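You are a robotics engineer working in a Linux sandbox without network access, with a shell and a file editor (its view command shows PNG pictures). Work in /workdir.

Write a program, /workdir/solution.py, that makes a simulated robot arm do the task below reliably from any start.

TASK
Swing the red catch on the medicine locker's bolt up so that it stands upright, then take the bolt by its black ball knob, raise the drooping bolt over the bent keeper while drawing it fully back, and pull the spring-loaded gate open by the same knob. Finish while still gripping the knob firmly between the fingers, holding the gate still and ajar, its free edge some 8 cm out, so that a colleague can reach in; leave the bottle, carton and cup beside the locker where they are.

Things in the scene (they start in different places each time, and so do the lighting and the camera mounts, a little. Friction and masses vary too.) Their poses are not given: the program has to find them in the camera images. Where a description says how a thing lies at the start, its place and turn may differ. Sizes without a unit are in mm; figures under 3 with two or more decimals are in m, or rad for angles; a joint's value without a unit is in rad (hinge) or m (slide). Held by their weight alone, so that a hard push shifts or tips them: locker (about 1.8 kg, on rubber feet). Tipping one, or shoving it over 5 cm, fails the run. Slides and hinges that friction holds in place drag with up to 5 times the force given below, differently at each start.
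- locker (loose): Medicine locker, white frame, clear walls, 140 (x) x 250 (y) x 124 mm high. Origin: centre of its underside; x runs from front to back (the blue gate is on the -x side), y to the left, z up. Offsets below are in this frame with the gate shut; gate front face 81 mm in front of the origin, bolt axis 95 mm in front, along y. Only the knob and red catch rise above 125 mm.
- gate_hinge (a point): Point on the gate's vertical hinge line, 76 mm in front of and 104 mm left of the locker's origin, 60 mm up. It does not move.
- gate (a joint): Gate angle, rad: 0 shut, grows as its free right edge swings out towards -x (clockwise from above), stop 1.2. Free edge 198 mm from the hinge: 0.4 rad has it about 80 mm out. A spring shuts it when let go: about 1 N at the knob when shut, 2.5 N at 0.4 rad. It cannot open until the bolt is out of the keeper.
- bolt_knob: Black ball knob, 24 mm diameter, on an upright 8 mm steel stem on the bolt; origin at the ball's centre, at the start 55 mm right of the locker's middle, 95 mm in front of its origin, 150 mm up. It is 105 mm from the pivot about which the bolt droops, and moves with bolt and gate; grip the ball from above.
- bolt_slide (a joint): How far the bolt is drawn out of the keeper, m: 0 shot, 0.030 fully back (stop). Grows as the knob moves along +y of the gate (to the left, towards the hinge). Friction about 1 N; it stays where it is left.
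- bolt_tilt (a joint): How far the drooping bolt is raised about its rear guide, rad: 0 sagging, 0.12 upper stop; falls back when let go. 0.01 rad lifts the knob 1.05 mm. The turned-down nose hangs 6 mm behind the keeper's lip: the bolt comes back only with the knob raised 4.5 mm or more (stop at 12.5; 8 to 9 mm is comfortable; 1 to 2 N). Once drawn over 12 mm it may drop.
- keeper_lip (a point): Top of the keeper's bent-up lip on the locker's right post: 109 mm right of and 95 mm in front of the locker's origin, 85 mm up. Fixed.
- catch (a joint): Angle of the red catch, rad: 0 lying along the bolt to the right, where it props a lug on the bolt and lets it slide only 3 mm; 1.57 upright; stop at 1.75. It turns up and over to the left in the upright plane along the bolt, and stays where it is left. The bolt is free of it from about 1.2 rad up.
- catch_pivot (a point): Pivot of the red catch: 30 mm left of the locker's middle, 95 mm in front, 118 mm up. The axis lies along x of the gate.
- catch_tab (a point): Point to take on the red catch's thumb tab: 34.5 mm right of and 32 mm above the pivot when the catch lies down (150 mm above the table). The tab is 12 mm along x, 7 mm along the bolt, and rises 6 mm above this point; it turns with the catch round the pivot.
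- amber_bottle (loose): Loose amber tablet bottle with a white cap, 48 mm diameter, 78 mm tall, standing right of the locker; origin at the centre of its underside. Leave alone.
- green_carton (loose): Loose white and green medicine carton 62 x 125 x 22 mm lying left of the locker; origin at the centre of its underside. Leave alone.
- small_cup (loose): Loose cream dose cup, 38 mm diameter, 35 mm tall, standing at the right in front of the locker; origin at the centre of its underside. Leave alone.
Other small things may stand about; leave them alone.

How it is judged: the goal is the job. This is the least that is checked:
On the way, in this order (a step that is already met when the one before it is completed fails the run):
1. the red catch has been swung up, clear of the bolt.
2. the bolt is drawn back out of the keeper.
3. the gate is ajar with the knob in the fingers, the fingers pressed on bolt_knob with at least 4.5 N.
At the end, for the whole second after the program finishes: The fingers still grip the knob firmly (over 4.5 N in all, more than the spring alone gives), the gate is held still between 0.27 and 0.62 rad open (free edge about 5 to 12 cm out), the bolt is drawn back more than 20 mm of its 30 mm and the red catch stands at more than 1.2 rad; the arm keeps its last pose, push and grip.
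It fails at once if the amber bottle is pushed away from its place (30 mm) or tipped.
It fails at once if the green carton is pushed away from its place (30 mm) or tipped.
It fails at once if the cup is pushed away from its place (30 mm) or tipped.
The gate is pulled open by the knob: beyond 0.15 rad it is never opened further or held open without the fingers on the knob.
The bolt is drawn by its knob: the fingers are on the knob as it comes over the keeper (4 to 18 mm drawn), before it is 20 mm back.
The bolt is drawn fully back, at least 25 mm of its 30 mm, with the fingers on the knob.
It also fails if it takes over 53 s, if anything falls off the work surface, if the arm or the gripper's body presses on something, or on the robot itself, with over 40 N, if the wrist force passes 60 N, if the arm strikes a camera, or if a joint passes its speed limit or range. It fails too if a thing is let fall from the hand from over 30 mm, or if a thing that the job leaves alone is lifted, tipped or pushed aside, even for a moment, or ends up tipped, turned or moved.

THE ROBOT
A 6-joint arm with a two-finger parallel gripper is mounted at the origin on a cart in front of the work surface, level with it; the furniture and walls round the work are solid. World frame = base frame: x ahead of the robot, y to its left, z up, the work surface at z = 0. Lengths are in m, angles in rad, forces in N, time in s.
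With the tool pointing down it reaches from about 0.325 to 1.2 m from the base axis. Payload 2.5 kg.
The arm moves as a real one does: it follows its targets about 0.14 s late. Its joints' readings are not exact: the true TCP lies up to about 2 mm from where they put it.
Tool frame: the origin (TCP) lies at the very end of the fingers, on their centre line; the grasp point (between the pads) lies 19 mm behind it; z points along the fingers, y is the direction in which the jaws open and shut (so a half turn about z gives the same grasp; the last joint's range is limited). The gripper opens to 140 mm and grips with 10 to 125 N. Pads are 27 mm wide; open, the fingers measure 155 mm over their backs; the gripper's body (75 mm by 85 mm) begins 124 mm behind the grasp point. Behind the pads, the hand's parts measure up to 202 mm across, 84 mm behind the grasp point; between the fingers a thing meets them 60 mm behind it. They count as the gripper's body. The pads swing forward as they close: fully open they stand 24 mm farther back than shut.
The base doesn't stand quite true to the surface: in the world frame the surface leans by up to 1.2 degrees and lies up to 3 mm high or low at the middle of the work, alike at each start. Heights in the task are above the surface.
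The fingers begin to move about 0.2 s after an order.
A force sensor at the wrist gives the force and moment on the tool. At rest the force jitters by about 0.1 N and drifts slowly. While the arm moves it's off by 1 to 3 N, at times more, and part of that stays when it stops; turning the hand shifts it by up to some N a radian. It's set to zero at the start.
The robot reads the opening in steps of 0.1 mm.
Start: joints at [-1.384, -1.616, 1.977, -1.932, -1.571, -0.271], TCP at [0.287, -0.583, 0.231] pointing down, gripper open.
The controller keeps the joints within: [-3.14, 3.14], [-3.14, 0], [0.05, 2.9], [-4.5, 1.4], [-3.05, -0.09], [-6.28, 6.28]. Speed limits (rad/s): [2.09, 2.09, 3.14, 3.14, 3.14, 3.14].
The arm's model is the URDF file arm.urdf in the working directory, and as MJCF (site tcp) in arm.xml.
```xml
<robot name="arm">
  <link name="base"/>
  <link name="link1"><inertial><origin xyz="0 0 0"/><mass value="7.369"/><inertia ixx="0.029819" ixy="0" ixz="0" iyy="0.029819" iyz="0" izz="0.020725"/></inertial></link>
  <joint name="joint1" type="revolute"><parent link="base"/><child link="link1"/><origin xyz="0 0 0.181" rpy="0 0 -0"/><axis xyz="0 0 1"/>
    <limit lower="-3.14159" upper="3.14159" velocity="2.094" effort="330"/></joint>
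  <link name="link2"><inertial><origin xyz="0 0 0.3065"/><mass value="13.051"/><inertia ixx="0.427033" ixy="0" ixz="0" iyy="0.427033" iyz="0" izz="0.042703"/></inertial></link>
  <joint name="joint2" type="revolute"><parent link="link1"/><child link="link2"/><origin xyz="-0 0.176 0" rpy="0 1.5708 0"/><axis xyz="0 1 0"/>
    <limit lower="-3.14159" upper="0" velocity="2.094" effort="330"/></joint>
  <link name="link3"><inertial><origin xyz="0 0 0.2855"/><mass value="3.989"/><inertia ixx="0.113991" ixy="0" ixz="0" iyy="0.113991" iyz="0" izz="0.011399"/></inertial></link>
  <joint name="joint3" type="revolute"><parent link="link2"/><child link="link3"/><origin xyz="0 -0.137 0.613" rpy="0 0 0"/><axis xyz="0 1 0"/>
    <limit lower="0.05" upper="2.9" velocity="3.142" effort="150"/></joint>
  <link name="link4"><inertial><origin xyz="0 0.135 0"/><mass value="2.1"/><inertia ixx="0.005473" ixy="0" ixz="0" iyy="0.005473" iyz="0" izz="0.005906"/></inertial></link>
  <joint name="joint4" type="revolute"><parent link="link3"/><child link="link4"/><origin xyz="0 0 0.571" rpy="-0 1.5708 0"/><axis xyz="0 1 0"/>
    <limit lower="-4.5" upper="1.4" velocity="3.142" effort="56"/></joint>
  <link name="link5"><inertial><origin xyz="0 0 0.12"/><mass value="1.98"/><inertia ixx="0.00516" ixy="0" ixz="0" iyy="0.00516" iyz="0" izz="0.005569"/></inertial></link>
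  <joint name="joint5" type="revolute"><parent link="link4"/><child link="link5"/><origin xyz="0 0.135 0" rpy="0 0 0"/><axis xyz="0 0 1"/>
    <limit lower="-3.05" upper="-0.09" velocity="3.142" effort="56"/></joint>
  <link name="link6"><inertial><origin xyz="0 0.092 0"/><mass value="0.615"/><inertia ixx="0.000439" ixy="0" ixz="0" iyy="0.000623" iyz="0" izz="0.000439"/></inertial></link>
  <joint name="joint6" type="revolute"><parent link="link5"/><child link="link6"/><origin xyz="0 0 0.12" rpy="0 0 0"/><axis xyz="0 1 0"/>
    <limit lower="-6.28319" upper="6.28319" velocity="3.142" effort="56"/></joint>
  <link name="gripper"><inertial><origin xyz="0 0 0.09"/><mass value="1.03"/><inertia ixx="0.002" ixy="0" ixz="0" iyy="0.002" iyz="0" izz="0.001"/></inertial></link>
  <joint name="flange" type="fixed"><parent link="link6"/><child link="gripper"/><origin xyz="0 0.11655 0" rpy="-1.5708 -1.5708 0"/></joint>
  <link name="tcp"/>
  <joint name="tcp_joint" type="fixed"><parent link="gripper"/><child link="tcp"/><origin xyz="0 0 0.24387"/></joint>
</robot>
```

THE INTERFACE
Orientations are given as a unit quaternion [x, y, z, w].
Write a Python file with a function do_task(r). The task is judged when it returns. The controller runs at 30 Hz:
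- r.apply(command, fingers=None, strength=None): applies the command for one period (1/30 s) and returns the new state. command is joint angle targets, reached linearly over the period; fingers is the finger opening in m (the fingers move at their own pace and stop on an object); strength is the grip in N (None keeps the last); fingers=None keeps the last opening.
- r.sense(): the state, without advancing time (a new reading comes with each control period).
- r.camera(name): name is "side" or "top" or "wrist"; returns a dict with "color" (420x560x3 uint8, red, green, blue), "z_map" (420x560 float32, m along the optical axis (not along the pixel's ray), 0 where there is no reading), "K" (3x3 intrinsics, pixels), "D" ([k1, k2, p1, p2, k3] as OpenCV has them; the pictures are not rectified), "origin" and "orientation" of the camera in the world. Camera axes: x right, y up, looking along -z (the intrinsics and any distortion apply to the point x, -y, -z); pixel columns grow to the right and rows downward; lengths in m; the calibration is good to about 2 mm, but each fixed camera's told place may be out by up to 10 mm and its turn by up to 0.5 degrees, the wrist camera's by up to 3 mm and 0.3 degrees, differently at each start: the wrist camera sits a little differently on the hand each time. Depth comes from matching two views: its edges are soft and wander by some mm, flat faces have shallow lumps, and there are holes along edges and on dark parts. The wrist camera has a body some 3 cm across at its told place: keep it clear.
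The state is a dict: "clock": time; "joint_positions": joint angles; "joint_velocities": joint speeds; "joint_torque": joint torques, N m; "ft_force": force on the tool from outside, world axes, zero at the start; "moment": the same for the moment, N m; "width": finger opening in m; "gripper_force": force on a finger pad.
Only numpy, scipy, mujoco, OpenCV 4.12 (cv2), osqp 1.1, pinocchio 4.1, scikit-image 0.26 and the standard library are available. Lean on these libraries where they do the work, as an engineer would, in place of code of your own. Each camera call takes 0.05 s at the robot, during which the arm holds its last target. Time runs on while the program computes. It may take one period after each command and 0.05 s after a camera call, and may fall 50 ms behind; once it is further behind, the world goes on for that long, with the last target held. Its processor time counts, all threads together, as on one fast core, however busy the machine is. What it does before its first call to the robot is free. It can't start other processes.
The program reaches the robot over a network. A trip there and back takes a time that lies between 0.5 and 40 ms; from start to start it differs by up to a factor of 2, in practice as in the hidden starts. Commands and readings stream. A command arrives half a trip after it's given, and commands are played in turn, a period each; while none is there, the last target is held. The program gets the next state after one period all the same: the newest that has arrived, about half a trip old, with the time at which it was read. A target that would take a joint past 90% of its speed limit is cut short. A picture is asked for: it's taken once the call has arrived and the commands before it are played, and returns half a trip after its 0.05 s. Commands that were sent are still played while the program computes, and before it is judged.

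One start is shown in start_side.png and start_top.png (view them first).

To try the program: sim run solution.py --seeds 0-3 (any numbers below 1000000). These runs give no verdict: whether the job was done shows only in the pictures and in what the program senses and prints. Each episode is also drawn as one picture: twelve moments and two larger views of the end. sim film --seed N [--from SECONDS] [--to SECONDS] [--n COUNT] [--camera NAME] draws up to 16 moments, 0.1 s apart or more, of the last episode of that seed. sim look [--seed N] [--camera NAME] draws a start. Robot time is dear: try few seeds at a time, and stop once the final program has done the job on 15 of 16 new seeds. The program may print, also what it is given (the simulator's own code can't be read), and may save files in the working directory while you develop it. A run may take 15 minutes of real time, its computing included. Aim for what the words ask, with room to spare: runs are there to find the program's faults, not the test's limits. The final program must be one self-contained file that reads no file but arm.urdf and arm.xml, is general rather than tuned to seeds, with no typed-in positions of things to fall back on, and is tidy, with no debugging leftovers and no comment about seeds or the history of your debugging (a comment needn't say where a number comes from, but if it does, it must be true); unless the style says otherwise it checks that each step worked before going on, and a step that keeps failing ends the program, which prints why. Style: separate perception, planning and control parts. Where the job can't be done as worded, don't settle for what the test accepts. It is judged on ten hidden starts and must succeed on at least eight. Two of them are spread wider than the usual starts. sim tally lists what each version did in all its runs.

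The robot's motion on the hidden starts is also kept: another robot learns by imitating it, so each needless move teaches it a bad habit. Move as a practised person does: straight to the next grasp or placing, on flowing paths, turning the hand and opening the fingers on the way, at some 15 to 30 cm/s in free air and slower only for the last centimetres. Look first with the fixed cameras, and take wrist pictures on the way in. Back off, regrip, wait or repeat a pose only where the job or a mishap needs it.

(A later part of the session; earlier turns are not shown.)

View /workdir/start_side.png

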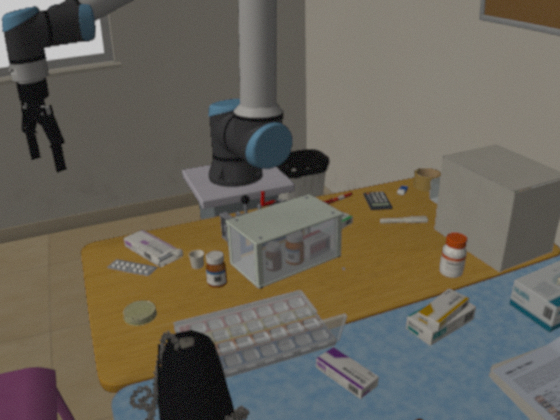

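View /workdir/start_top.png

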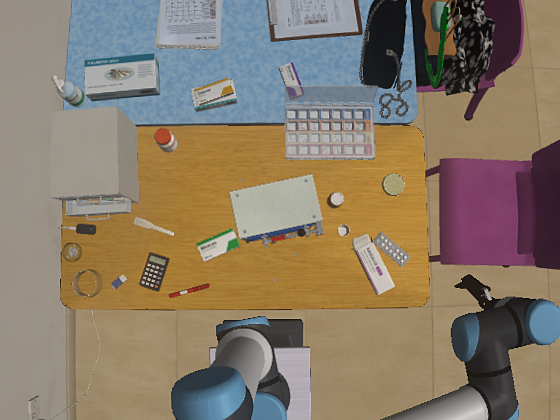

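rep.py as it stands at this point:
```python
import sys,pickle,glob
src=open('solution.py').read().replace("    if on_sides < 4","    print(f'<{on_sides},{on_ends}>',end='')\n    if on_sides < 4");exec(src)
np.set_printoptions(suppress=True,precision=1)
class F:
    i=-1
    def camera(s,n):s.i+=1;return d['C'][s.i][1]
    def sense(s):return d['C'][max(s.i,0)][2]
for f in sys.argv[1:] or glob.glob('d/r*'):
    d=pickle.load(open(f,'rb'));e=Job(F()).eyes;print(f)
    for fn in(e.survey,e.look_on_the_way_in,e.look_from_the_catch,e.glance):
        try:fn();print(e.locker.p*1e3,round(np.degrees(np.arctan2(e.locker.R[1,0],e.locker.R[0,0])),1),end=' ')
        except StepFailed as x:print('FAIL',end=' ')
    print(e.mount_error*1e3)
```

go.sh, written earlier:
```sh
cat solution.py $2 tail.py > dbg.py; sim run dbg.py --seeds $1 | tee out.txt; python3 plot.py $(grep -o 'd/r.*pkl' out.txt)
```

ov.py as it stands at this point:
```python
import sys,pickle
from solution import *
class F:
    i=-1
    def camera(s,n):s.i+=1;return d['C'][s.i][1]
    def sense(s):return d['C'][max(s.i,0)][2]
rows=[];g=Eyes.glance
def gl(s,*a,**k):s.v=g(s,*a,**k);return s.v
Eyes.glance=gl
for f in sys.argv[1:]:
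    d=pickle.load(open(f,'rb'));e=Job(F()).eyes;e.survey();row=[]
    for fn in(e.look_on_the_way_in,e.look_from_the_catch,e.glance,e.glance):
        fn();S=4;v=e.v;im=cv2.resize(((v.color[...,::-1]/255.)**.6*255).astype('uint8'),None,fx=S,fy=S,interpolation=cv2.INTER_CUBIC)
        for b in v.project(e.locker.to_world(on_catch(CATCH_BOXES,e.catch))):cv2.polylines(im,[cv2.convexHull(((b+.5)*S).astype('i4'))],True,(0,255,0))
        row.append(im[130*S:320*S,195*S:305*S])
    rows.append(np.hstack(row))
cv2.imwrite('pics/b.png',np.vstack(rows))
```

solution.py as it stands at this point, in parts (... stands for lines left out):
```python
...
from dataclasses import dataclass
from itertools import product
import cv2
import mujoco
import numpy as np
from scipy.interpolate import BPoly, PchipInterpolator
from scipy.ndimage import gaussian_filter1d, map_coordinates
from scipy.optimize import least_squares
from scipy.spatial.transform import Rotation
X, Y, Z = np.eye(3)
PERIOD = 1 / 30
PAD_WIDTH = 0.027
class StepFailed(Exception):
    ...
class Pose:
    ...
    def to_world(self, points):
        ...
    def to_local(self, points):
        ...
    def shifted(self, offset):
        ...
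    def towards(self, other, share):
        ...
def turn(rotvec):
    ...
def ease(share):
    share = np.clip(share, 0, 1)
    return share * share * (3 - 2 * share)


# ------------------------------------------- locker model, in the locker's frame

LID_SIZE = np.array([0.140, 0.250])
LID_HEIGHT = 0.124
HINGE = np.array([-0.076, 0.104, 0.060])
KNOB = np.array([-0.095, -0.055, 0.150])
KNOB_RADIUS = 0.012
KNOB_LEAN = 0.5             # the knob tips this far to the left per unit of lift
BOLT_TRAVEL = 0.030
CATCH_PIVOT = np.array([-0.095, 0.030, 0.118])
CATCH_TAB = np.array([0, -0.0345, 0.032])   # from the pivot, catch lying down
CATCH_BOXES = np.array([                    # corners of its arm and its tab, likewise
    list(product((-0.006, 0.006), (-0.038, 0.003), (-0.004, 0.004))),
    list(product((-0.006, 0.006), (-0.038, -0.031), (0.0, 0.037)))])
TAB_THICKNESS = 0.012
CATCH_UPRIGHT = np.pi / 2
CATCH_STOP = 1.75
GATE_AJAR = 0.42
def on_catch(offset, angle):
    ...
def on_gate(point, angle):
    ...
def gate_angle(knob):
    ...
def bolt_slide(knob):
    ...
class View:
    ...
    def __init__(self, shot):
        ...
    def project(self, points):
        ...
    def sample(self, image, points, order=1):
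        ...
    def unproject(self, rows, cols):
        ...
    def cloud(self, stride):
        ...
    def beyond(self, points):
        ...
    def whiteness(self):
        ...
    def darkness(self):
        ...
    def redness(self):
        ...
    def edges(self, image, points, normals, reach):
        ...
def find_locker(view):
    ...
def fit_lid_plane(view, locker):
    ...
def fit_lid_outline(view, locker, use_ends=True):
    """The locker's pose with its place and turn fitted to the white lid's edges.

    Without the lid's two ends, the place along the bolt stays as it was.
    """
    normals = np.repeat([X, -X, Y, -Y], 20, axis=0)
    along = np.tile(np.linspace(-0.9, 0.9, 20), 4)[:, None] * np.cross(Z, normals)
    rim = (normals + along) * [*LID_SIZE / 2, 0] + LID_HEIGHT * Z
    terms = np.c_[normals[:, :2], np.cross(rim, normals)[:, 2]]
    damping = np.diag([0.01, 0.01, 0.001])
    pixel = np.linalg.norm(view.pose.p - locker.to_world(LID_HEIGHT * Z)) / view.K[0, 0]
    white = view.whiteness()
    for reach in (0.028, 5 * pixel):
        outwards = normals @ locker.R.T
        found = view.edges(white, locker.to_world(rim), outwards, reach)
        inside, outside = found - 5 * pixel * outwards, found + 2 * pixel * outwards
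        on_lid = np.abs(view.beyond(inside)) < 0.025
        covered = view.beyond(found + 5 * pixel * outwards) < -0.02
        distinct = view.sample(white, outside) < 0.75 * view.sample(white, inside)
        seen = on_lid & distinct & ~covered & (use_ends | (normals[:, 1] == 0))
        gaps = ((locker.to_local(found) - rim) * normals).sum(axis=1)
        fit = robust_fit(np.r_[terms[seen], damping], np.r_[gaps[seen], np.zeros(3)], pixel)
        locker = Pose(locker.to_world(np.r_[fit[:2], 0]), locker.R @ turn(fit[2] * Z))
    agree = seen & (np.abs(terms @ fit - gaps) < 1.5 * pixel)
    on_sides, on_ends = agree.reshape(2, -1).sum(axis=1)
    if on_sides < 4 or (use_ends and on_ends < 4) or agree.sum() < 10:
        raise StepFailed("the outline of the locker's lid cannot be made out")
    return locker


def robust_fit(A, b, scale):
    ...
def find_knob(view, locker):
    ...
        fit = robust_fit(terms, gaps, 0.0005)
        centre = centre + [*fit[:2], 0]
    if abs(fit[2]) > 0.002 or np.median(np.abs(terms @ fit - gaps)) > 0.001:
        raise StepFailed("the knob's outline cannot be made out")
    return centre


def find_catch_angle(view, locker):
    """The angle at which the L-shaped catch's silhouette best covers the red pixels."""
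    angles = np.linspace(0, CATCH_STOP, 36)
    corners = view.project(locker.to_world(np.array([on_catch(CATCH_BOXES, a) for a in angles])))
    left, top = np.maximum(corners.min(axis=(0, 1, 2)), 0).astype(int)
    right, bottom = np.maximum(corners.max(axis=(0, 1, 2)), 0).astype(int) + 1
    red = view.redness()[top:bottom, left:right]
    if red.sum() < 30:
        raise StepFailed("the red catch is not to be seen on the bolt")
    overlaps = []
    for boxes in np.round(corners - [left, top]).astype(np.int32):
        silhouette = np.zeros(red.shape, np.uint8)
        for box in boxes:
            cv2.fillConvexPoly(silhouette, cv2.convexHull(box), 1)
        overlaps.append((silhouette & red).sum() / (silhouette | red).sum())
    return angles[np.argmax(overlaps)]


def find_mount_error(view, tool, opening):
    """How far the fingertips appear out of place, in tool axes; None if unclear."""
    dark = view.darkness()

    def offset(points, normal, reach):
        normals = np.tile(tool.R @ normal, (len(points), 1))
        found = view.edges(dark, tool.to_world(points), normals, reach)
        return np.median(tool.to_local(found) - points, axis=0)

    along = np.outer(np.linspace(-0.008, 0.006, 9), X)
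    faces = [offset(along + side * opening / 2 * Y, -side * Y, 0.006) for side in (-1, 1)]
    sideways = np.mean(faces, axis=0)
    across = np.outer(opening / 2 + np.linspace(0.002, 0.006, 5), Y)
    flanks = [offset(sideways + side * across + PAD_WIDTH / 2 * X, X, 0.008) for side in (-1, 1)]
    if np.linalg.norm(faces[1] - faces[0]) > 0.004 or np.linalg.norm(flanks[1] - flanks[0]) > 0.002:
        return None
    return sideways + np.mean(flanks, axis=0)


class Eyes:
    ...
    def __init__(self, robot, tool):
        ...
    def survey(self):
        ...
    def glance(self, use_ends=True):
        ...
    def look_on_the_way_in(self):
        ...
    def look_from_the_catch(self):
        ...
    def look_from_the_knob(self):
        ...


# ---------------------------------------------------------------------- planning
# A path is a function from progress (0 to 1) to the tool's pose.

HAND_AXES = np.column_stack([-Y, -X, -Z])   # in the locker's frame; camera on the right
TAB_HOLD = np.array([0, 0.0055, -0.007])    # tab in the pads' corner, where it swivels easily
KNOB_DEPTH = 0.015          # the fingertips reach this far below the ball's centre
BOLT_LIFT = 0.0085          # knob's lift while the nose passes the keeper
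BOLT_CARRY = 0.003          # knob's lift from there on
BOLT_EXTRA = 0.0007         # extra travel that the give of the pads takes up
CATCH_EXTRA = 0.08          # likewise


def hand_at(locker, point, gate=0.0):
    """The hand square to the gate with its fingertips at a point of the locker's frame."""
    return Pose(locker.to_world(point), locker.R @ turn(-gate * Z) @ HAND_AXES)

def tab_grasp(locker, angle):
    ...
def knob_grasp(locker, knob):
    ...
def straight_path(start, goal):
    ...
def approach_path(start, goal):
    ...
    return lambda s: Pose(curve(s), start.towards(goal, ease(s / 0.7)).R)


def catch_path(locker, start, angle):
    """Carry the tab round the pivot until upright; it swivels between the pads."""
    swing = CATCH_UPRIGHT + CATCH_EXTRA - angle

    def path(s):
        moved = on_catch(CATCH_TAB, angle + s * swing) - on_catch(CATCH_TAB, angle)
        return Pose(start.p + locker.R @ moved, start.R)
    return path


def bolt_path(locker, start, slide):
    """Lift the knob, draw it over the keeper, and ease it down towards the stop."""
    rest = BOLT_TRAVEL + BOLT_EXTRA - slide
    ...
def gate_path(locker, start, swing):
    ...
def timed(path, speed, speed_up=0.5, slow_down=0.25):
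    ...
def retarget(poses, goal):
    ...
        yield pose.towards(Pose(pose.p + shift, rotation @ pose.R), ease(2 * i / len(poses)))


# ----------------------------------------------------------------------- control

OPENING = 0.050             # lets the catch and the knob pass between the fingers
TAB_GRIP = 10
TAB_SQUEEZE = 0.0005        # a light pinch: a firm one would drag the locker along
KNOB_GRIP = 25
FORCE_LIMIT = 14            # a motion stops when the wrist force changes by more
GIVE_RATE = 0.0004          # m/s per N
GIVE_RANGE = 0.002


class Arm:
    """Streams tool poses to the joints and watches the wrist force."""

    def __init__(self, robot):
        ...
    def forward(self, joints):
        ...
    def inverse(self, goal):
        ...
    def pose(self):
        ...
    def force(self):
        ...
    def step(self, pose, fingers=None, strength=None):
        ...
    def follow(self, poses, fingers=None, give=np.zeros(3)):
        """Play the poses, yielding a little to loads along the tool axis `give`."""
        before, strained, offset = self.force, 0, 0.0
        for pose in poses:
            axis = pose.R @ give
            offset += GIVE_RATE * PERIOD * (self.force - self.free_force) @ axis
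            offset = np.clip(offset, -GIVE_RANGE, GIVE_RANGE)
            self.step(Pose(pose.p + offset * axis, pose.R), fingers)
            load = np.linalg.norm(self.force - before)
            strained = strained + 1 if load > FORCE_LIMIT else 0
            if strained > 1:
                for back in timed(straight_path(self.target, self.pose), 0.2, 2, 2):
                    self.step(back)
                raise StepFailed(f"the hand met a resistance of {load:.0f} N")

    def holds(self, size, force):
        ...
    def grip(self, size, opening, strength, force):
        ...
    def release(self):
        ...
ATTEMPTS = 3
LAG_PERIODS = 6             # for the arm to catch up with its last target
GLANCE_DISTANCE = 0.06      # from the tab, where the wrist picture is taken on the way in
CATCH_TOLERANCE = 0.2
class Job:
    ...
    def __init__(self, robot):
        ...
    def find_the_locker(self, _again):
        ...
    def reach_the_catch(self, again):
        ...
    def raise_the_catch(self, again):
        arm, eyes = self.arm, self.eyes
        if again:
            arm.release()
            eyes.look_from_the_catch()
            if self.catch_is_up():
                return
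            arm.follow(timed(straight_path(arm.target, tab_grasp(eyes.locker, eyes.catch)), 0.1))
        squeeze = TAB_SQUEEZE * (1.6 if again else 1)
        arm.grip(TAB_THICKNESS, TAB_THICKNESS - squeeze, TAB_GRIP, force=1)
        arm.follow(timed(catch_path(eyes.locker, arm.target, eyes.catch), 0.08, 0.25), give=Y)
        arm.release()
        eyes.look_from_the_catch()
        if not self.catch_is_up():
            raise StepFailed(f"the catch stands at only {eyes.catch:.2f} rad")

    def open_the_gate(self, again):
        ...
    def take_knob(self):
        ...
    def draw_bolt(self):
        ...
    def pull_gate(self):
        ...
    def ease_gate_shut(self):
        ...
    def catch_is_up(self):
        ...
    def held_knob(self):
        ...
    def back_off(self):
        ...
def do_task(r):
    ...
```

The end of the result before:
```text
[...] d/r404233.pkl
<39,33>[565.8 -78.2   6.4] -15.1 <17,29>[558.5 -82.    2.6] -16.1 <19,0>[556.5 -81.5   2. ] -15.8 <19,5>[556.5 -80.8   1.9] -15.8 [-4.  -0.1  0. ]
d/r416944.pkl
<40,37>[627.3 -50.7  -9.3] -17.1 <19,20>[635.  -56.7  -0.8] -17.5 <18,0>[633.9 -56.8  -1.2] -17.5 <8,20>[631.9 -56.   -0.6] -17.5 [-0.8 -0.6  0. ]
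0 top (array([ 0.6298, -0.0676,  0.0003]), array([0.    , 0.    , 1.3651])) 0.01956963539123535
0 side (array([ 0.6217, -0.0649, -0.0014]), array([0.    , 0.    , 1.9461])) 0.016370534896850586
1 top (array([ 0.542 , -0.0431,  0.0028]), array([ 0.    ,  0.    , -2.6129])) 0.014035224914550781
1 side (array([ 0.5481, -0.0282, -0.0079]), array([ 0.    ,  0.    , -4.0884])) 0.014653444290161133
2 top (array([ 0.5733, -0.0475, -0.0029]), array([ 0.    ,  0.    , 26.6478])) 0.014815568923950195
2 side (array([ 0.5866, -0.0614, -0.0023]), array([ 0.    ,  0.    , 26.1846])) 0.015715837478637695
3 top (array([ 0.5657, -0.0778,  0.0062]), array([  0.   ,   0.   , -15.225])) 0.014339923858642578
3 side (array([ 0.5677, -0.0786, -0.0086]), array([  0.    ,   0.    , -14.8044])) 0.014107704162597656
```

```bash
cd /workdir; cat > meas.py <<'E'
import sys,pickle,glob
from solution import *
np.set_printoptions(suppress=True,precision=1)
class F:
    i=-1
    def camera(s,n):s.i+=1;return d['C'][s.i][1]
    def sense(s):return d['C'][max(s.i,0)][2]
for f in glob.glob('d/r*'):
    d=pickle.load(open(f,'rb'));e=Job(F()).eyes;e.survey();v=e.glance();L=e.locker;k=find_knob(v,L);L=L.shifted(k-KNOB);o=[]
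    for n,c,t in((X,.07,np.linspace(-.1,0,15)),(-X,.07,np.linspace(-.09,0,15)),(Y,.125,np.linspace(-.066,-.045,9)),(-Y,.125,np.linspace(-.066,-.02,9))):
        p=n*c+np.outer(t,abs(np.cross(Z,n)))+LID_HEIGHT*Z
        o.append(np.median(L.to_local(v.edges(v.whiteness(),L.to_world(p),np.tile(L.R@n,(len(t),1)),.005))@n))
    print(np.array(o)*1e3)
E
python3 meas.py
```

```text
[ 70.5  72.8 126.2 125.7]
[ 71.3  73.2 125.  125.8]
[ 71.   73.  123.7 127. ]
[ 71.   73.5 126.2 126.7]
[ 69.8  73.  128.5 126. ]
[ 69.8  72.8 125.3 125.5]
[ 71.   73.  125.5 126.5]
```

```bash
cd /workdir; python3 - <<'E'
s=open('solution.py').read()
s=s.replace('''LID_SIZE = np.array([0.140, 0.250])
LID_HEIGHT = 0.124
''','''LID_SIZE = np.array([0.143, 0.251])         # as it appears: it overhangs the front a little
LID_HEIGHT = 0.124
LID_CENTRE = np.array([-0.001, 0, LID_HEIGHT])
''').replace('[*LID_SIZE / 2, 0] + LID_HEIGHT * Z','[*LID_SIZE / 2, 0] + LID_CENTRE')
open('solution.py','w').write(s)
E
python3 rep.py; bash go.sh 2,6,7,8
```

View /workdir/pics/a.png

```text
d/r419482.pkl
<38,39>[630.5 -67.6   1.3] 1.0 <25,25>[626.8 -69.6   3.1] 0.8 <29,0>[625.1 -69.6   2.8] 0.9 <14,18>[625.7 -69.8   3.2] 0.8 [-4.2 -0.5 -0. ]
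d/r397892.pkl
<33,37>[ 643.5 -202.1    5.3] 4.9 <14,22>[ 645.6 -203.1    6. ] 3.9 <22,0>[ 644.5 -202.6    5.3] 4.1 <9,15>[ 643.7 -203.5    5.7] 3.4 [-3.2 -0.3  0. ]
d/r391771.pkl
<39,37>[657.2  23.   -3.3] -5.6 <29,17>[657.1  21.7  -0. ] -6.1 <34,0>[655.5  21.4  -0.3] -6.2 <13,16>[657.   21.7   0.1] -6.3 [ 0.4 -0.   0. ]
d/r414269.pkl
<39,39>[574.1 -47.1  -2.4] 26.6 <27,20>[583.2 -62.2   2.4] 26.1 <34,0>[582.3 -62.7   2.2] 26.0 <14,18>[582.9 -62.3   2.4] 26.2 [-3.6 -3.3  0. ]
d/r418985.pkl
<40,35>[542.9 -43.    3.2] -2.8 <29,27>[543.7 -36.1   5.6] -3.6 <36,0>[541.8 -35.2   4.7] -3.5 <18,20>[542.  -36.1   5.1] -3.6 [-2.6 -1.2 -0. ]
d/r404233.pkl
<40,34>[566.6 -78.1   6.4] -15.2 <30,29>[558.5 -81.7   2.6] -16.1 <37,0>[556.6 -81.4   2. ] -15.9 <37,6>[556.2 -81.1   1.9] -15.9 [-4.  -0.1  0. ]
d/r416944.pkl
<40,37>[628.2 -50.6  -9.3] -17.3 <26,20>[635.1 -56.2  -0.8] -17.5 <29,0>[634.1 -56.3  -1.2] -17.5 <14,20>[634.8 -56.4  -0.7] -17.6 [-0.8 -0.6  0. ]
seed 2: ran (13.61 s)
  peaks (forces smoothed over 0.04 s; joint_speed as a share of its limit): {'wrist_N': 7.84, 'joint_speed': 0.39}
  printed:
    3.42 reach_the_catch [558.6 -81.7   2.5] -16.15 catch 0.35 knob [-95.  -54.8] mount [-4.  -0.1]
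    5.35 raise_the_catch [556.7 -81.7   2. ] -15.97 catch 1.35 knob [-95.  -54.8] mount [-4.  -0.1]
    Try 1 to raise the catch failed: the catch stands at only 1.35 rad.
    7.20 raise_the_catch [556.7 -81.6   2. ] -15.92 catch 1.60 knob [-95.  -54.8] mount [-4.  -0.1]
    8.72 take_knob [556.7 -81.6   2. ] -15.92 slide 0.2 gate -0.000 w 21.5 g 24.8
    10.15 draw_bolt [557.4 -82.3   2.3] -16.06 slide 30.6 gate 0.005 w 21.5 g 24.7
    11.58 pull_gate [557.4 -82.3   2.3] -16.06 slide 29.7 gate 0.424 w 21.5 g 24.6
    The gate is held ajar by the knob.
    end locker [556.4 -81.8   2.3]
    d/r404233.pkl
seed 6: ran (11.52 s)
  peaks (forces smoothed over 0.04 s; joint_speed as a share of its limit): {'wrist_N': 8.11, 'joint_speed': 0.28}
  printed:
    3.08 reach_the_catch [ 645.6 -203.2    6. ] 3.91 catch 0.25 knob [-95.  -54.5] mount [-3.2 -0.3]
    5.05 raise_the_catch [ 644.3 -202.7    5.3] 4.10 catch 1.50 knob [-95.  -54.5] mount [-3.2 -0.3]
    6.62 take_knob [ 644.3 -202.7    5.3] 4.10 slide 0.4 gate -0.001 w 21.4 g 25.0
    8.05 draw_bolt [ 643.7 -203.4    5.7] 3.87 slide 30.8 gate -0.007 w 21.4 g 25.0
    9.48 pull_gate [ 643.7 -203.4    5.7] 3.87 slide 30.3 gate 0.412 w 21.4 g 24.9
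    The gate is held ajar by the knob.
    end locker [ 643.8 -202.9    6.1]
    d/r397892.pkl
seed 7: ran (14.03 s)
  peaks (forces smoothed over 0.04 s; joint_speed as a share of its limit): {'wrist_N': 7.46, 'joint_speed': 0.44}
  printed:
    3.89 reach_the_catch [662.5  -8.1   1.8] -39.35 catch 0.40 knob [-95.  -53.7] mount [-3.  -1.8]
    5.79 raise_the_catch [660.8  -8.2   1.3] -39.41 catch 1.35 knob [-95.  -53.7] mount [-3.  -1.8]
    Try 1 to raise the catch failed: the catch stands at only 1.35 rad.
    7.64 raise_the_catch [660.8  -7.8   1.3] -39.33 catch 1.60 knob [-95.  -53.7] mount [-3.  -1.8]
    9.18 take_knob [660.8  -7.8   1.3] -39.33 slide 1.3 gate -0.001 w 21.5 g 24.8
    10.57 draw_bolt [662.   -8.1   1.9] -39.52 slide 29.6 gate 0.007 w 21.5 g 24.8
    12.01 pull_gate [662.   -8.1   1.9] -39.52 slide 28.6 gate 0.427 w 21.5 g 24.6
    The gate is held ajar by the knob.
    the outline of the locker's lid cannot be made out
    d/r413967.pkl
seed 8: ran (11.82 s)
  peaks (forces smoothed over 0.04 s; joint_speed as a share of its limit): {'wrist_N': 8.15, 'joint_speed': 0.27}
  printed:
    3.34 reach_the_catch [ 669.7 -108.4    0.9] 5.28 catch 0.10 knob [-95.  -54.8] mount [-3.2 -1.8]
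    5.41 raise_the_catch [ 668.  -108.7    1. ] 5.49 catch 1.50 knob [-95.  -54.8] mount [-3.2 -1.8]
    6.93 take_knob [ 668.  -108.7    1. ] 5.49 slide 0.3 gate -0.000 w 21.5 g 24.8
    8.36 draw_bolt [ 669.  -109.1    1.4] 4.74 slide 29.2 gate 0.003 w 21.5 g 24.8
    9.79 pull_gate [ 669.  -109.1    1.4] 4.74 slide 28.2 gate 0.422 w 21.5 g 24.8
    The gate is held ajar by the knob.
    end locker [ 668.6 -108.9    1.4]
    d/r391899.pkl
seed 2 drawn, picture: /workdir/pics/film_19_2.png
seed 6 drawn, picture: /workdir/pics/film_19_6.png
seed 7 drawn, picture: /workdir/pics/film_19_7.png
seed 8 drawn, picture: /workdir/pics/film_19_8.png
4 run
```

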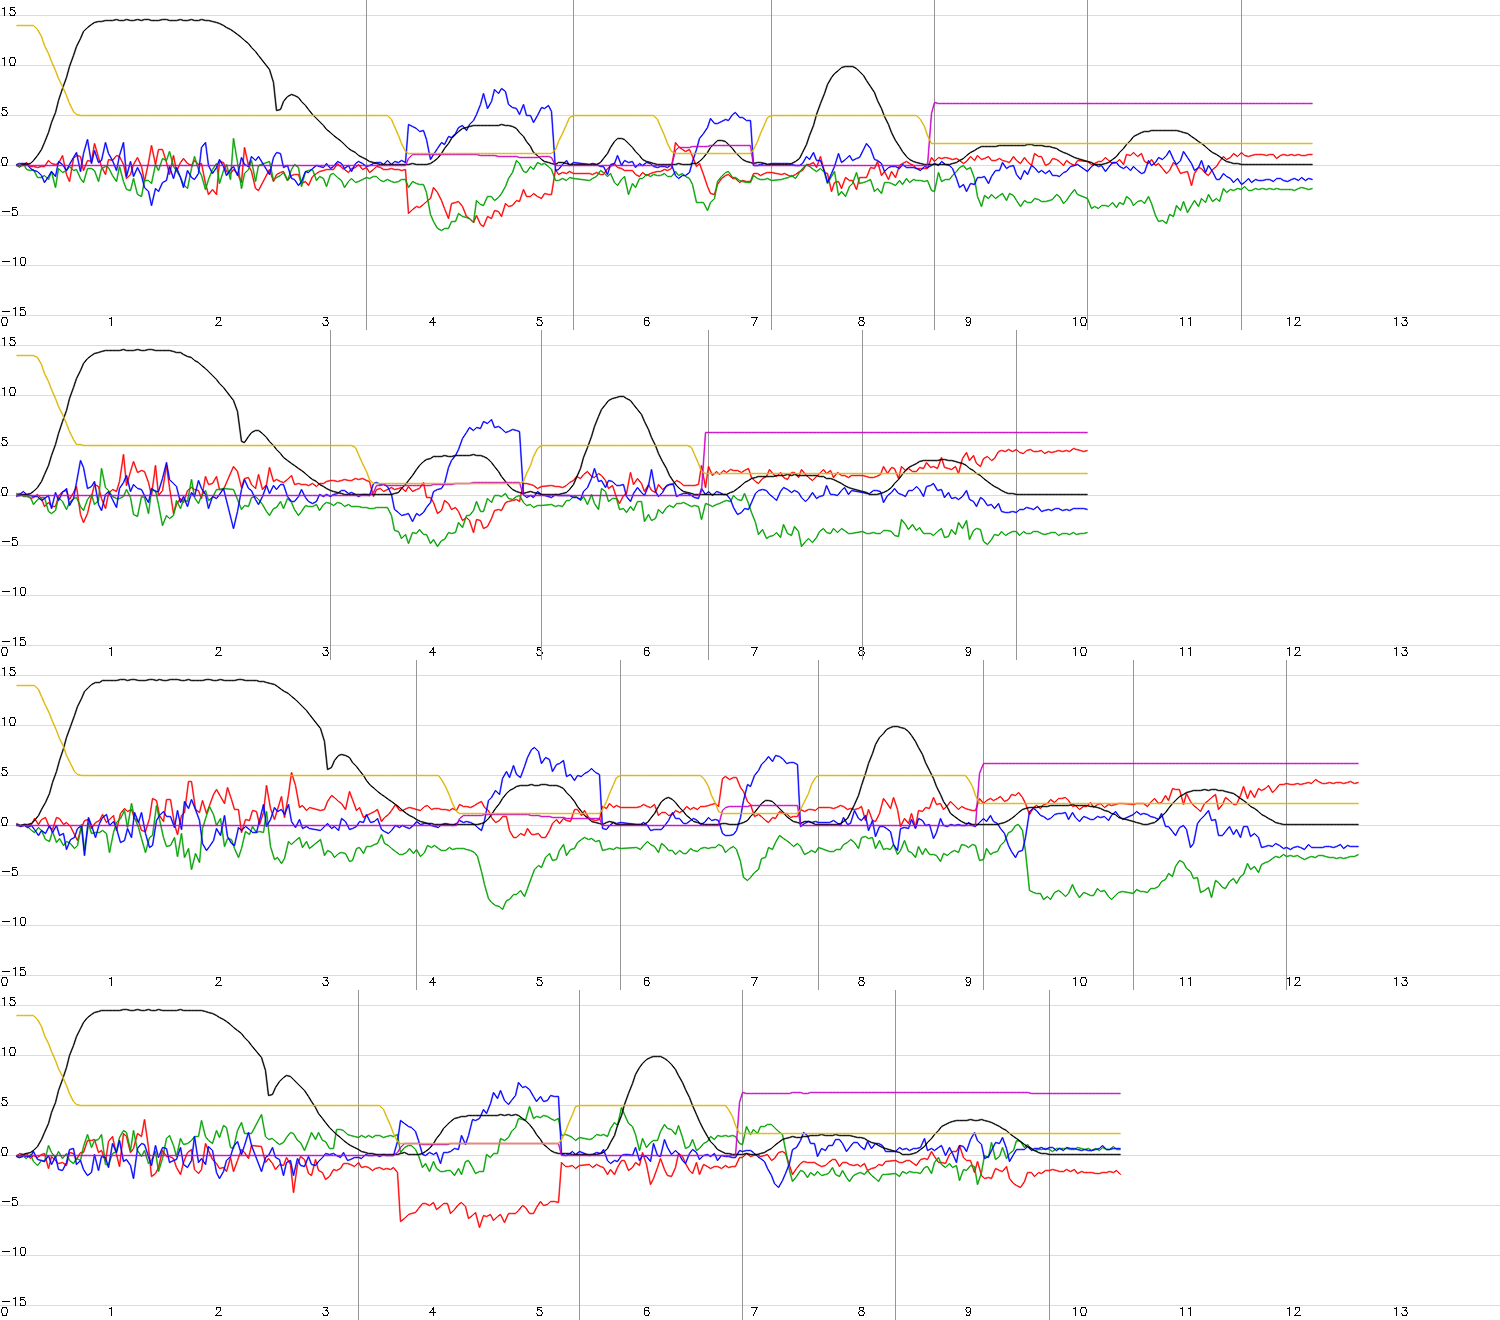

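```bash
cd /workdir; python3 - <<'E'
s=open('solution.py').read()
def R(a,b):
    global s
    assert s.count(a)==1,a
    s=s.replace(a,b)
def B(a,b,c):
    global s
    i=s.index(a);j=s.index(b,i);s=s[:i]+c+s[j:]
R('CATCH_EXTRA = 0.08          # likewise','CATCH_EXTRA = 0.005         # likewise, in the light pinch on the tab')
R('KNOB_DEPTH = 0.015 ','TAB_SWIVEL = CATCH_TAB - 0.003 * Z          # the point of the tab that stays put in the pads\nKNOB_DEPTH = 0.015 ')
B('    swing = CATCH_UPRIGHT','    return path','''    def path(s):
        moved = on_catch(TAB_SWIVEL, angle + s * (CATCH_UPRIGHT - angle)) - on_catch(TAB_SWIVEL, angle)
        return Pose(start.p + locker.R @ (moved + s * CATCH_EXTRA * Y), start.R)
''')
R('TAB_SQUEEZE = 0.0005 ','TAB_SQUEEZE = 0.0006 ')
R('(1.6 if again','(1.4 if again')
R('along the tool axis `give`','along the tool axes marked in `give`')
B('            axis = pose.R @ give','            load =','''            offset += GIVE_RATE * PERIOD * give * ((self.force - self.free_force) @ pose.R)
            offset = np.clip(offset, -GIVE_RANGE, GIVE_RANGE)
            self.step(pose.shifted(offset), fingers)
''')
R('self.force, 0, 0.0','self.force, 0, np.zeros(3)')
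R('give=Y)','give=Y + Z)')
R('GIVE_RATE = 0.0004','GIVE_RATE = 0.0005')
open('solution.py','w').write(s)
E
bash go.sh 1,2,7,9
```

View /workdir/pics/a.png

```text
seed 1: ran (11.86 s)
  peaks (forces smoothed over 0.04 s; joint_speed as a share of its limit): {'wrist_N': 4.09, 'joint_speed': 0.27}
  printed:
    3.32 reach_the_catch [583.2 -62.    2.4] 25.97 catch 0.05 knob [-95.  -54.3] mount [-3.6 -3.3]
    5.38 raise_the_catch [582.1 -62.4   2.2] 26.08 catch 1.55 knob [-95.  -54.3] mount [-3.6 -3.3]
    6.95 take_knob [582.1 -62.4   2.2] 26.08 slide 0.6 gate -0.001 w 21.5 g 24.8
    8.38 draw_bolt [583.  -62.3   2.5] 26.15 slide 30.7 gate 0.006 w 21.5 g 24.7
    9.82 pull_gate [583.  -62.3   2.5] 26.15 slide 29.7 gate 0.425 w 21.5 g 24.7
    The gate is held ajar by the knob.
    end locker [582.5 -62.6   2.9]
    d/r414269.pkl
seed 2: ran (11.77 s)
  peaks (forces smoothed over 0.04 s; joint_speed as a share of its limit): {'wrist_N': 5.57, 'joint_speed': 0.39}
  printed:
    3.42 reach_the_catch [558.6 -81.7   2.5] -16.15 catch 0.35 knob [-95.  -54.8] mount [-4.  -0.1]
    5.32 raise_the_catch [556.8 -81.6   2. ] -15.97 catch 1.40 knob [-95.  -54.8] mount [-4.  -0.1]
    6.88 take_knob [556.8 -81.6   2. ] -15.97 slide 0.2 gate -0.000 w 21.5 g 24.9
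    8.31 draw_bolt [557.2 -82.3   2.3] -16.06 slide 30.7 gate 0.005 w 21.5 g 24.8
    9.74 pull_gate [557.2 -82.3   2.3] -16.06 slide 29.8 gate 0.424 w 21.5 g 24.7
    The gate is held ajar by the knob.
    end locker [556.4 -82.1   2.2]
    d/r404233.pkl
seed 7: ran (12.17 s)
  peaks (forces smoothed over 0.04 s; joint_speed as a share of its limit): {'wrist_N': 6.62, 'joint_speed': 0.44}
  printed:
    3.89 reach_the_catch [662.5  -8.1   1.8] -39.35 catch 0.40 knob [-95.  -53.7] mount [-3.  -1.8]
    5.76 raise_the_catch [660.9  -8.    1.3] -39.37 catch 1.40 knob [-95.  -53.7] mount [-3.  -1.8]
    7.32 take_knob [660.9  -8.    1.3] -39.37 slide 1.3 gate -0.000 w 21.5 g 24.8
    8.71 draw_bolt [661.9  -8.2   1.9] -39.47 slide 29.6 gate 0.006 w 21.5 g 24.8
    10.14 pull_gate [661.9  -8.2   1.9] -39.47 slide 28.7 gate 0.425 w 21.5 g 24.6
    The gate is held ajar by the knob.
    the outline of the locker's lid cannot be made out
    d/r413967.pkl
seed 9: ran (12.03 s)
  peaks (forces smoothed over 0.04 s; joint_speed as a share of its limit): {'wrist_N': 6.35, 'joint_speed': 0.31}
  printed:
    3.62 reach_the_catch [650.1 -32.4   1.9] -2.16 catch 0.20 knob [-95.  -54.2] mount [-2.   0.5]
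    5.62 raise_the_catch [648.3 -33.1   2. ] -2.07 catch 1.50 knob [-95.  -54.2] mount [-2.   0.5]
    7.15 take_knob [648.3 -33.1   2. ] -2.07 slide 0.7 gate -0.000 w 21.5 g 24.9
    8.57 draw_bolt [649.1 -33.2   2.1] -2.27 slide 29.9 gate 0.005 w 21.5 g 24.8
    10.01 pull_gate [649.1 -33.2   2.1] -2.27 slide 28.8 gate 0.425 w 21.5 g 24.7
    The gate is held ajar by the knob.
    end locker [648.4 -33.    2. ]
    d/r391136.pkl
seed 1 drawn, picture: /workdir/pics/film_23_1.png
seed 2 drawn, picture: /workdir/pics/film_23_2.png
seed 7 drawn, picture: /workdir/pics/film_23_7.png
seed 9 drawn, picture: /workdir/pics/film_23_9.png
4 run
```

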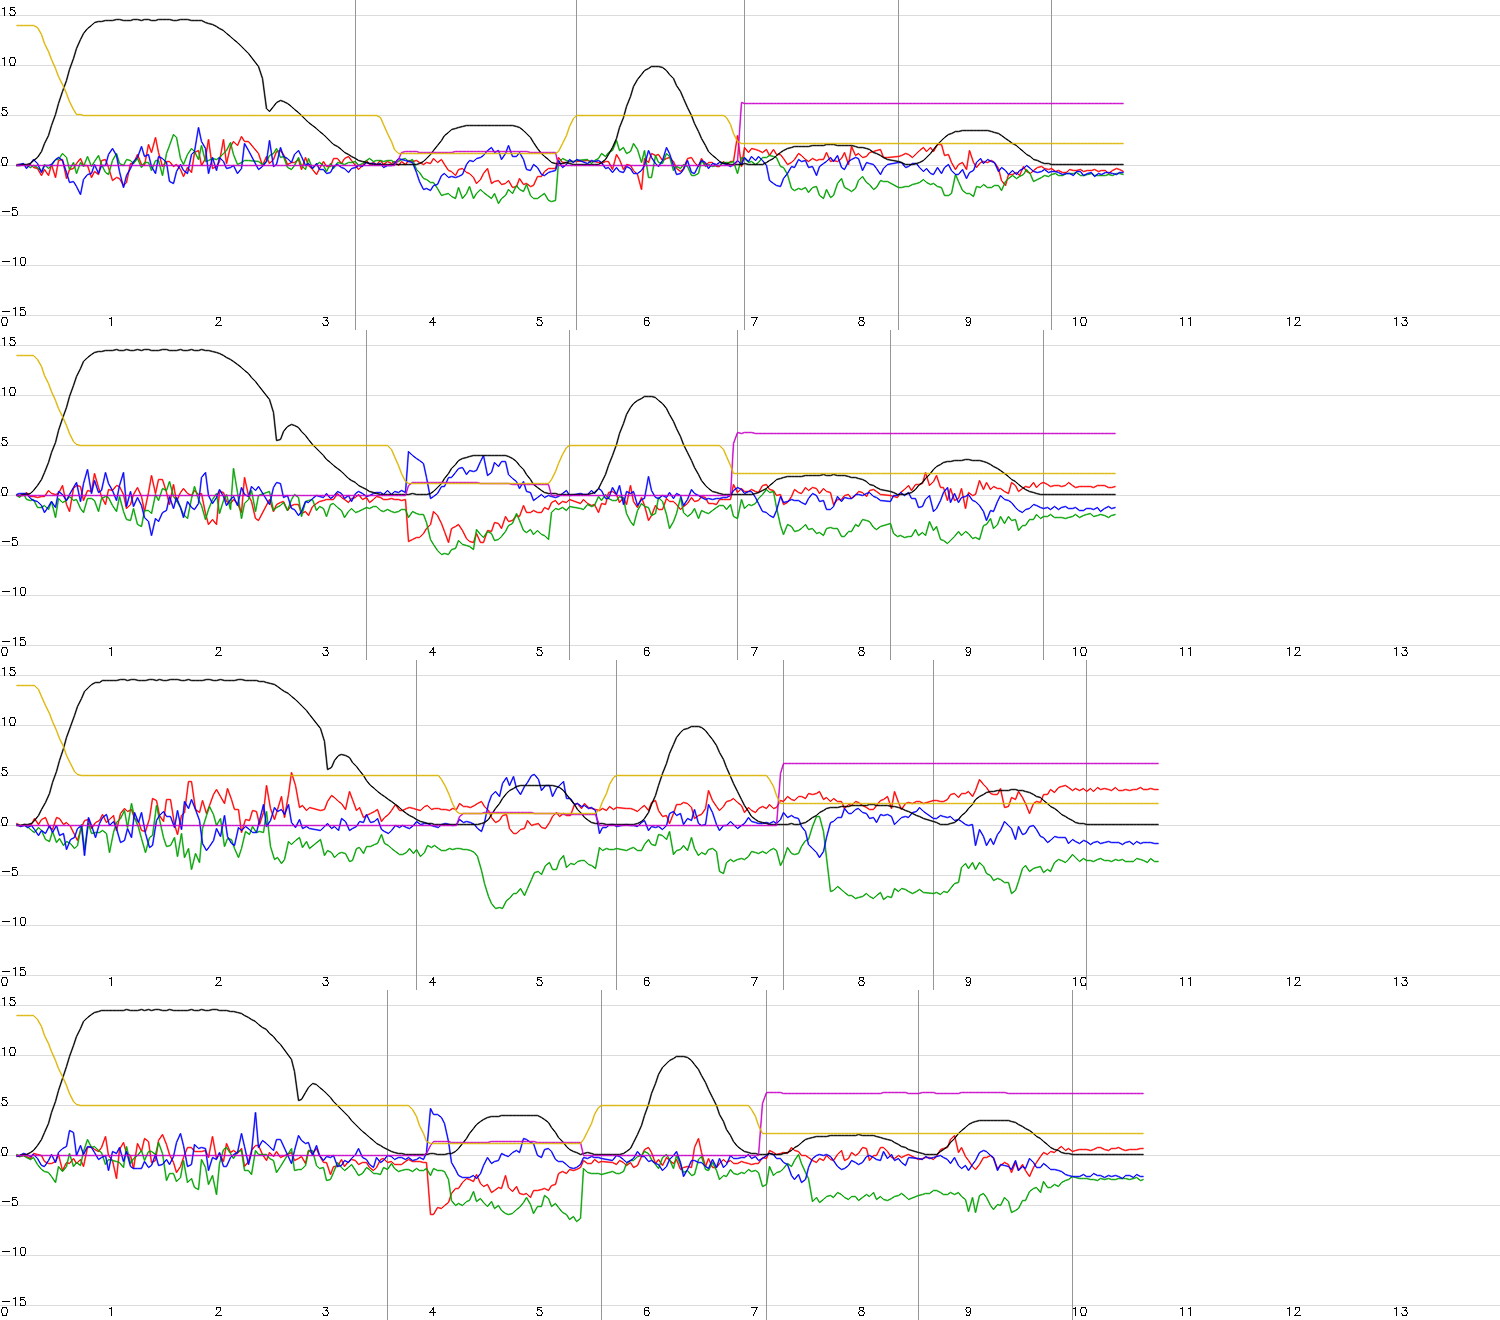

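```bash
cd /workdir; cat > ov3.py <<'E'
import sys,pickle,glob
from solution import *
class F:
    i=-1
    def camera(s,n):s.i+=1;return d['C'][s.i][1]
    def sense(s):return d['C'][max(s.i,0)][2]
rows=[];g=Eyes.glance
def gl(s,*a,**k):s.v=g(s,*a,**k);return s.v
Eyes.glance=gl
for f in ['d/r%s.pkl'%x for x in(414269,391771,391136,419482,404233,413967)]:
    d=pickle.load(open(f,'rb'));e=Job(F()).eyes;e.survey();row=[]
    for fn,As,S in((e.look_on_the_way_in,np.arange(0,.51,.1),10),(e.look_from_the_catch,np.arange(1.3,1.71,.1),7.5)):
        fn();v=e.v;im=cv2.resize(((v.color[...,::-1]/255.)**.8*255).astype('uint8'),None,fx=S,fy=S,interpolation=cv2.INTER_CUBIC)
        B=(v.project(e.locker.to_world(on_catch(CATCH_BOXES,e.catch)))+.5)*S
        for b in B:cv2.polylines(im,[cv2.convexHull(b.astype('i4'))],True,(0,255,0))
        for a in As:
            u=((v.project(e.locker.to_world(on_catch(CATCH_TAB+.006*Z,a)))+.5)*S).astype(int);cv2.circle(im,tuple(u),2,(255,255,0),-1);cv2.putText(im,'%.1f'%a,tuple(u+4),0,.4,(255,255,255))
        x,y=B.mean((0,1)).astype(int);im=im[y-330:y+370,x-150:x+150].copy();cv2.putText(im,'%.2f'%e.catch,(5,25),0,.8,(0,255,255),2);row.append(im)
    rows.append(np.vstack(row))
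cv2.imwrite('pics/b.png',np.hstack(rows))
E
python3 ov3.py
```

View /workdir/pics/b.png

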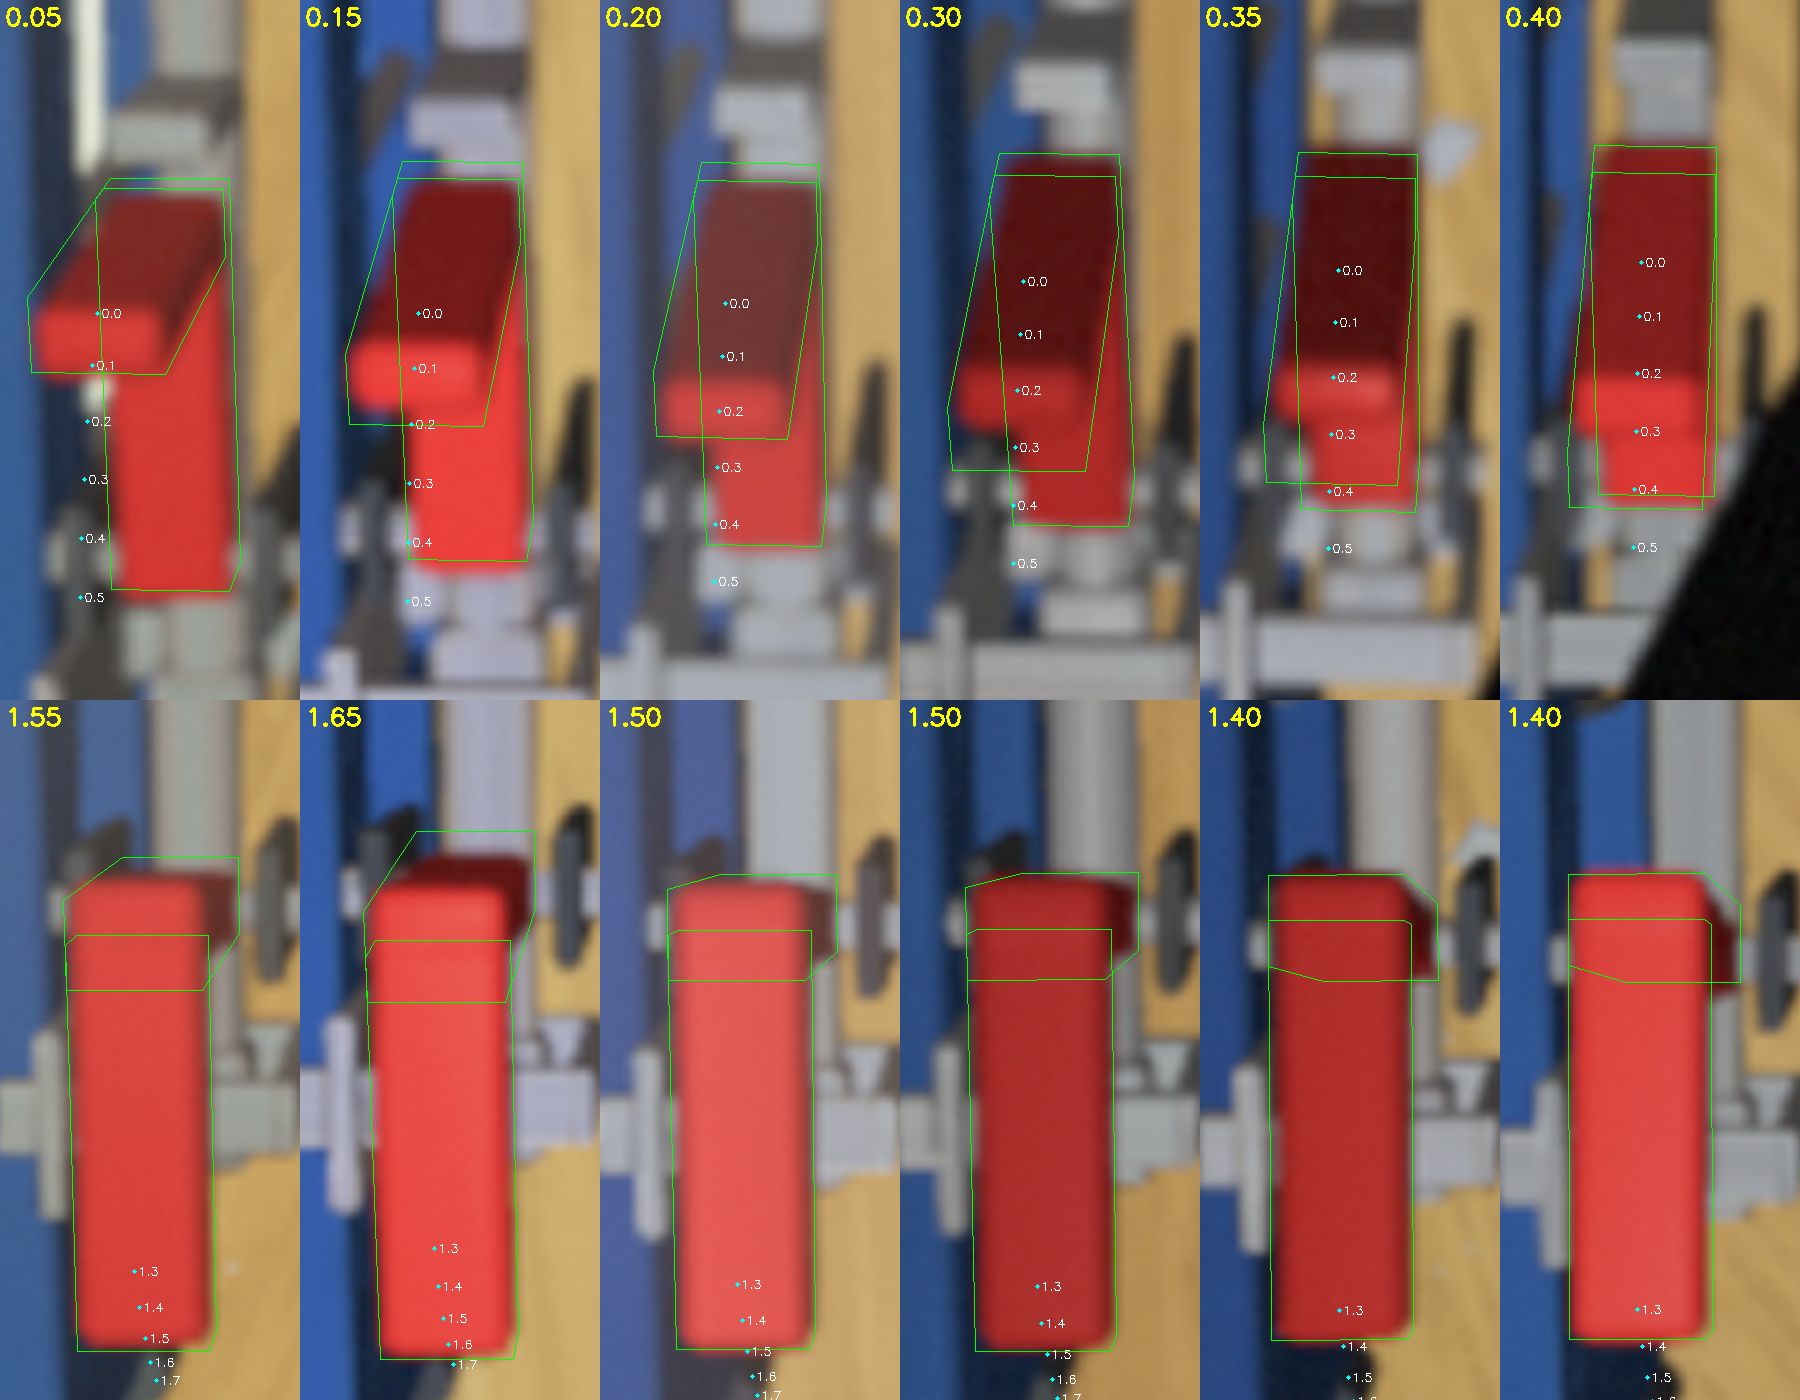

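```bash
cd /workdir; python3 - <<'E'
s=open('solution.py').read()
def R(a,b):
    global s
    assert s.count(a)==1,a
    s=s.replace(a,b)
def B(a,b,c):
    global s
    i=s.index(a);j=s.index(b,i);s=s[:i]+c+s[j:]
B('def find_catch_angle','def find_mount_error','''def find_catch_angle(view, locker):
    """The angle at which a drawing of the L-shaped catch best explains the red pixels.

    The drawing has two shades: one for the tab's outer face, one for the rest.
    """
    angles = np.linspace(0, CATCH_STOP, 71)
    corners = view.project(locker.to_world(np.array([on_catch(CATCH_BOXES, a) for a in angles])))
    left, top = np.maximum(corners.min(axis=(0, 1, 2)), 0).astype(int)
    right, bottom = np.maximum(corners.max(axis=(0, 1, 2)), 0).astype(int) + 1
    red = (view.redness() * view.color[..., 0])[top:bottom, left:right]
    if np.count_nonzero(red) < 30:
        raise StepFailed("the red catch is not to be seen on the bolt")
    explained = []
    for arm, tab in np.round(corners - [left, top]).astype(np.int32):
        drawing = np.zeros(red.shape, np.uint8)
        for part, shade in ((arm, 1), (tab, 1), (tab[TAB_OUTER_FACE], 2)):
            cv2.fillConvexPoly(drawing, cv2.convexHull(part), shade)
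        patches = [red[drawing == shade] for shade in (1, 2)]
        explained.append(sum(p.size * p.mean() ** 2 for p in patches if p.size))
    return angles[np.argmax(explained)]


''')
R('(-0.038, 0.003), (-0.004, 0.004)','(-0.037, 0.003), (-0.002, 0.003)')
R('(0.0, 0.037)))])\n','(-0.002, 0.037)))])\nTAB_OUTER_FACE = CATCH_BOXES[1, :, 1] < CATCH_TAB[1]\n')
open('solution.py','w').write(s)
E
sed -i 's/fn();v=e.v;/fn();print(round(e.catch,3),end=" ");v=e.v;/' ov3.py; python3 ov3.py; echo; bash go.sh 2,7
```

```text
0.075 1.525 0.1 1.6 0.2 1.475 0.225 1.475 0.225 1.375 0.25 1.375 
seed 2: ran (11.83 s)
  peaks (forces smoothed over 0.04 s; joint_speed as a share of its limit): {'wrist_N': 4.62, 'joint_speed': 0.39}
  printed:
    3.42 reach_the_catch [558.6 -81.7   2.5] -16.15 catch 0.23 knob [-95.  -54.8] mount [-4.  -0.1]
    5.38 raise_the_catch [556.6 -81.5   2. ] -15.94 catch 1.48 knob [-95.  -54.8] mount [-4.  -0.1]
    6.95 take_knob [556.6 -81.5   2. ] -15.94 slide 0.2 gate -0.000 w 21.5 g 24.9
    8.38 draw_bolt [557.3 -82.1   2.3] -16.01 slide 30.7 gate 0.005 w 21.5 g 24.8
    9.81 pull_gate [557.3 -82.1   2.3] -16.01 slide 29.9 gate 0.424 w 21.5 g 24.7
    The gate is held ajar by the knob.
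    end locker [556.2 -81.8   2.3]
    d/r404233.pkl
seed 7: ran (12.24 s)
  peaks (forces smoothed over 0.04 s; joint_speed as a share of its limit): {'wrist_N': 4.65, 'joint_speed': 0.44}
  printed:
    3.89 reach_the_catch [662.5  -8.1   1.8] -39.35 catch 0.25 knob [-95.  -53.7] mount [-3.  -1.8]
    5.86 raise_the_catch [660.9  -7.9   1.3] -39.31 catch 1.50 knob [-95.  -53.7] mount [-3.  -1.8]
    7.38 take_knob [660.9  -7.9   1.3] -39.31 slide 1.4 gate -0.000 w 21.5 g 24.8
    8.78 draw_bolt [661.9  -8.4   1.8] -39.54 slide 29.4 gate 0.007 w 21.5 g 24.8
    10.21 pull_gate [661.9  -8.4   1.8] -39.54 slide 28.5 gate 0.426 w 21.5 g 24.6
    The gate is held ajar by the knob.
    the outline of the locker's lid cannot be made out
    d/r413967.pkl
seed 2 drawn, picture: /workdir/pics/film_25_2.png
seed 7 drawn, picture: /workdir/pics/film_25_7.png
2 run
```

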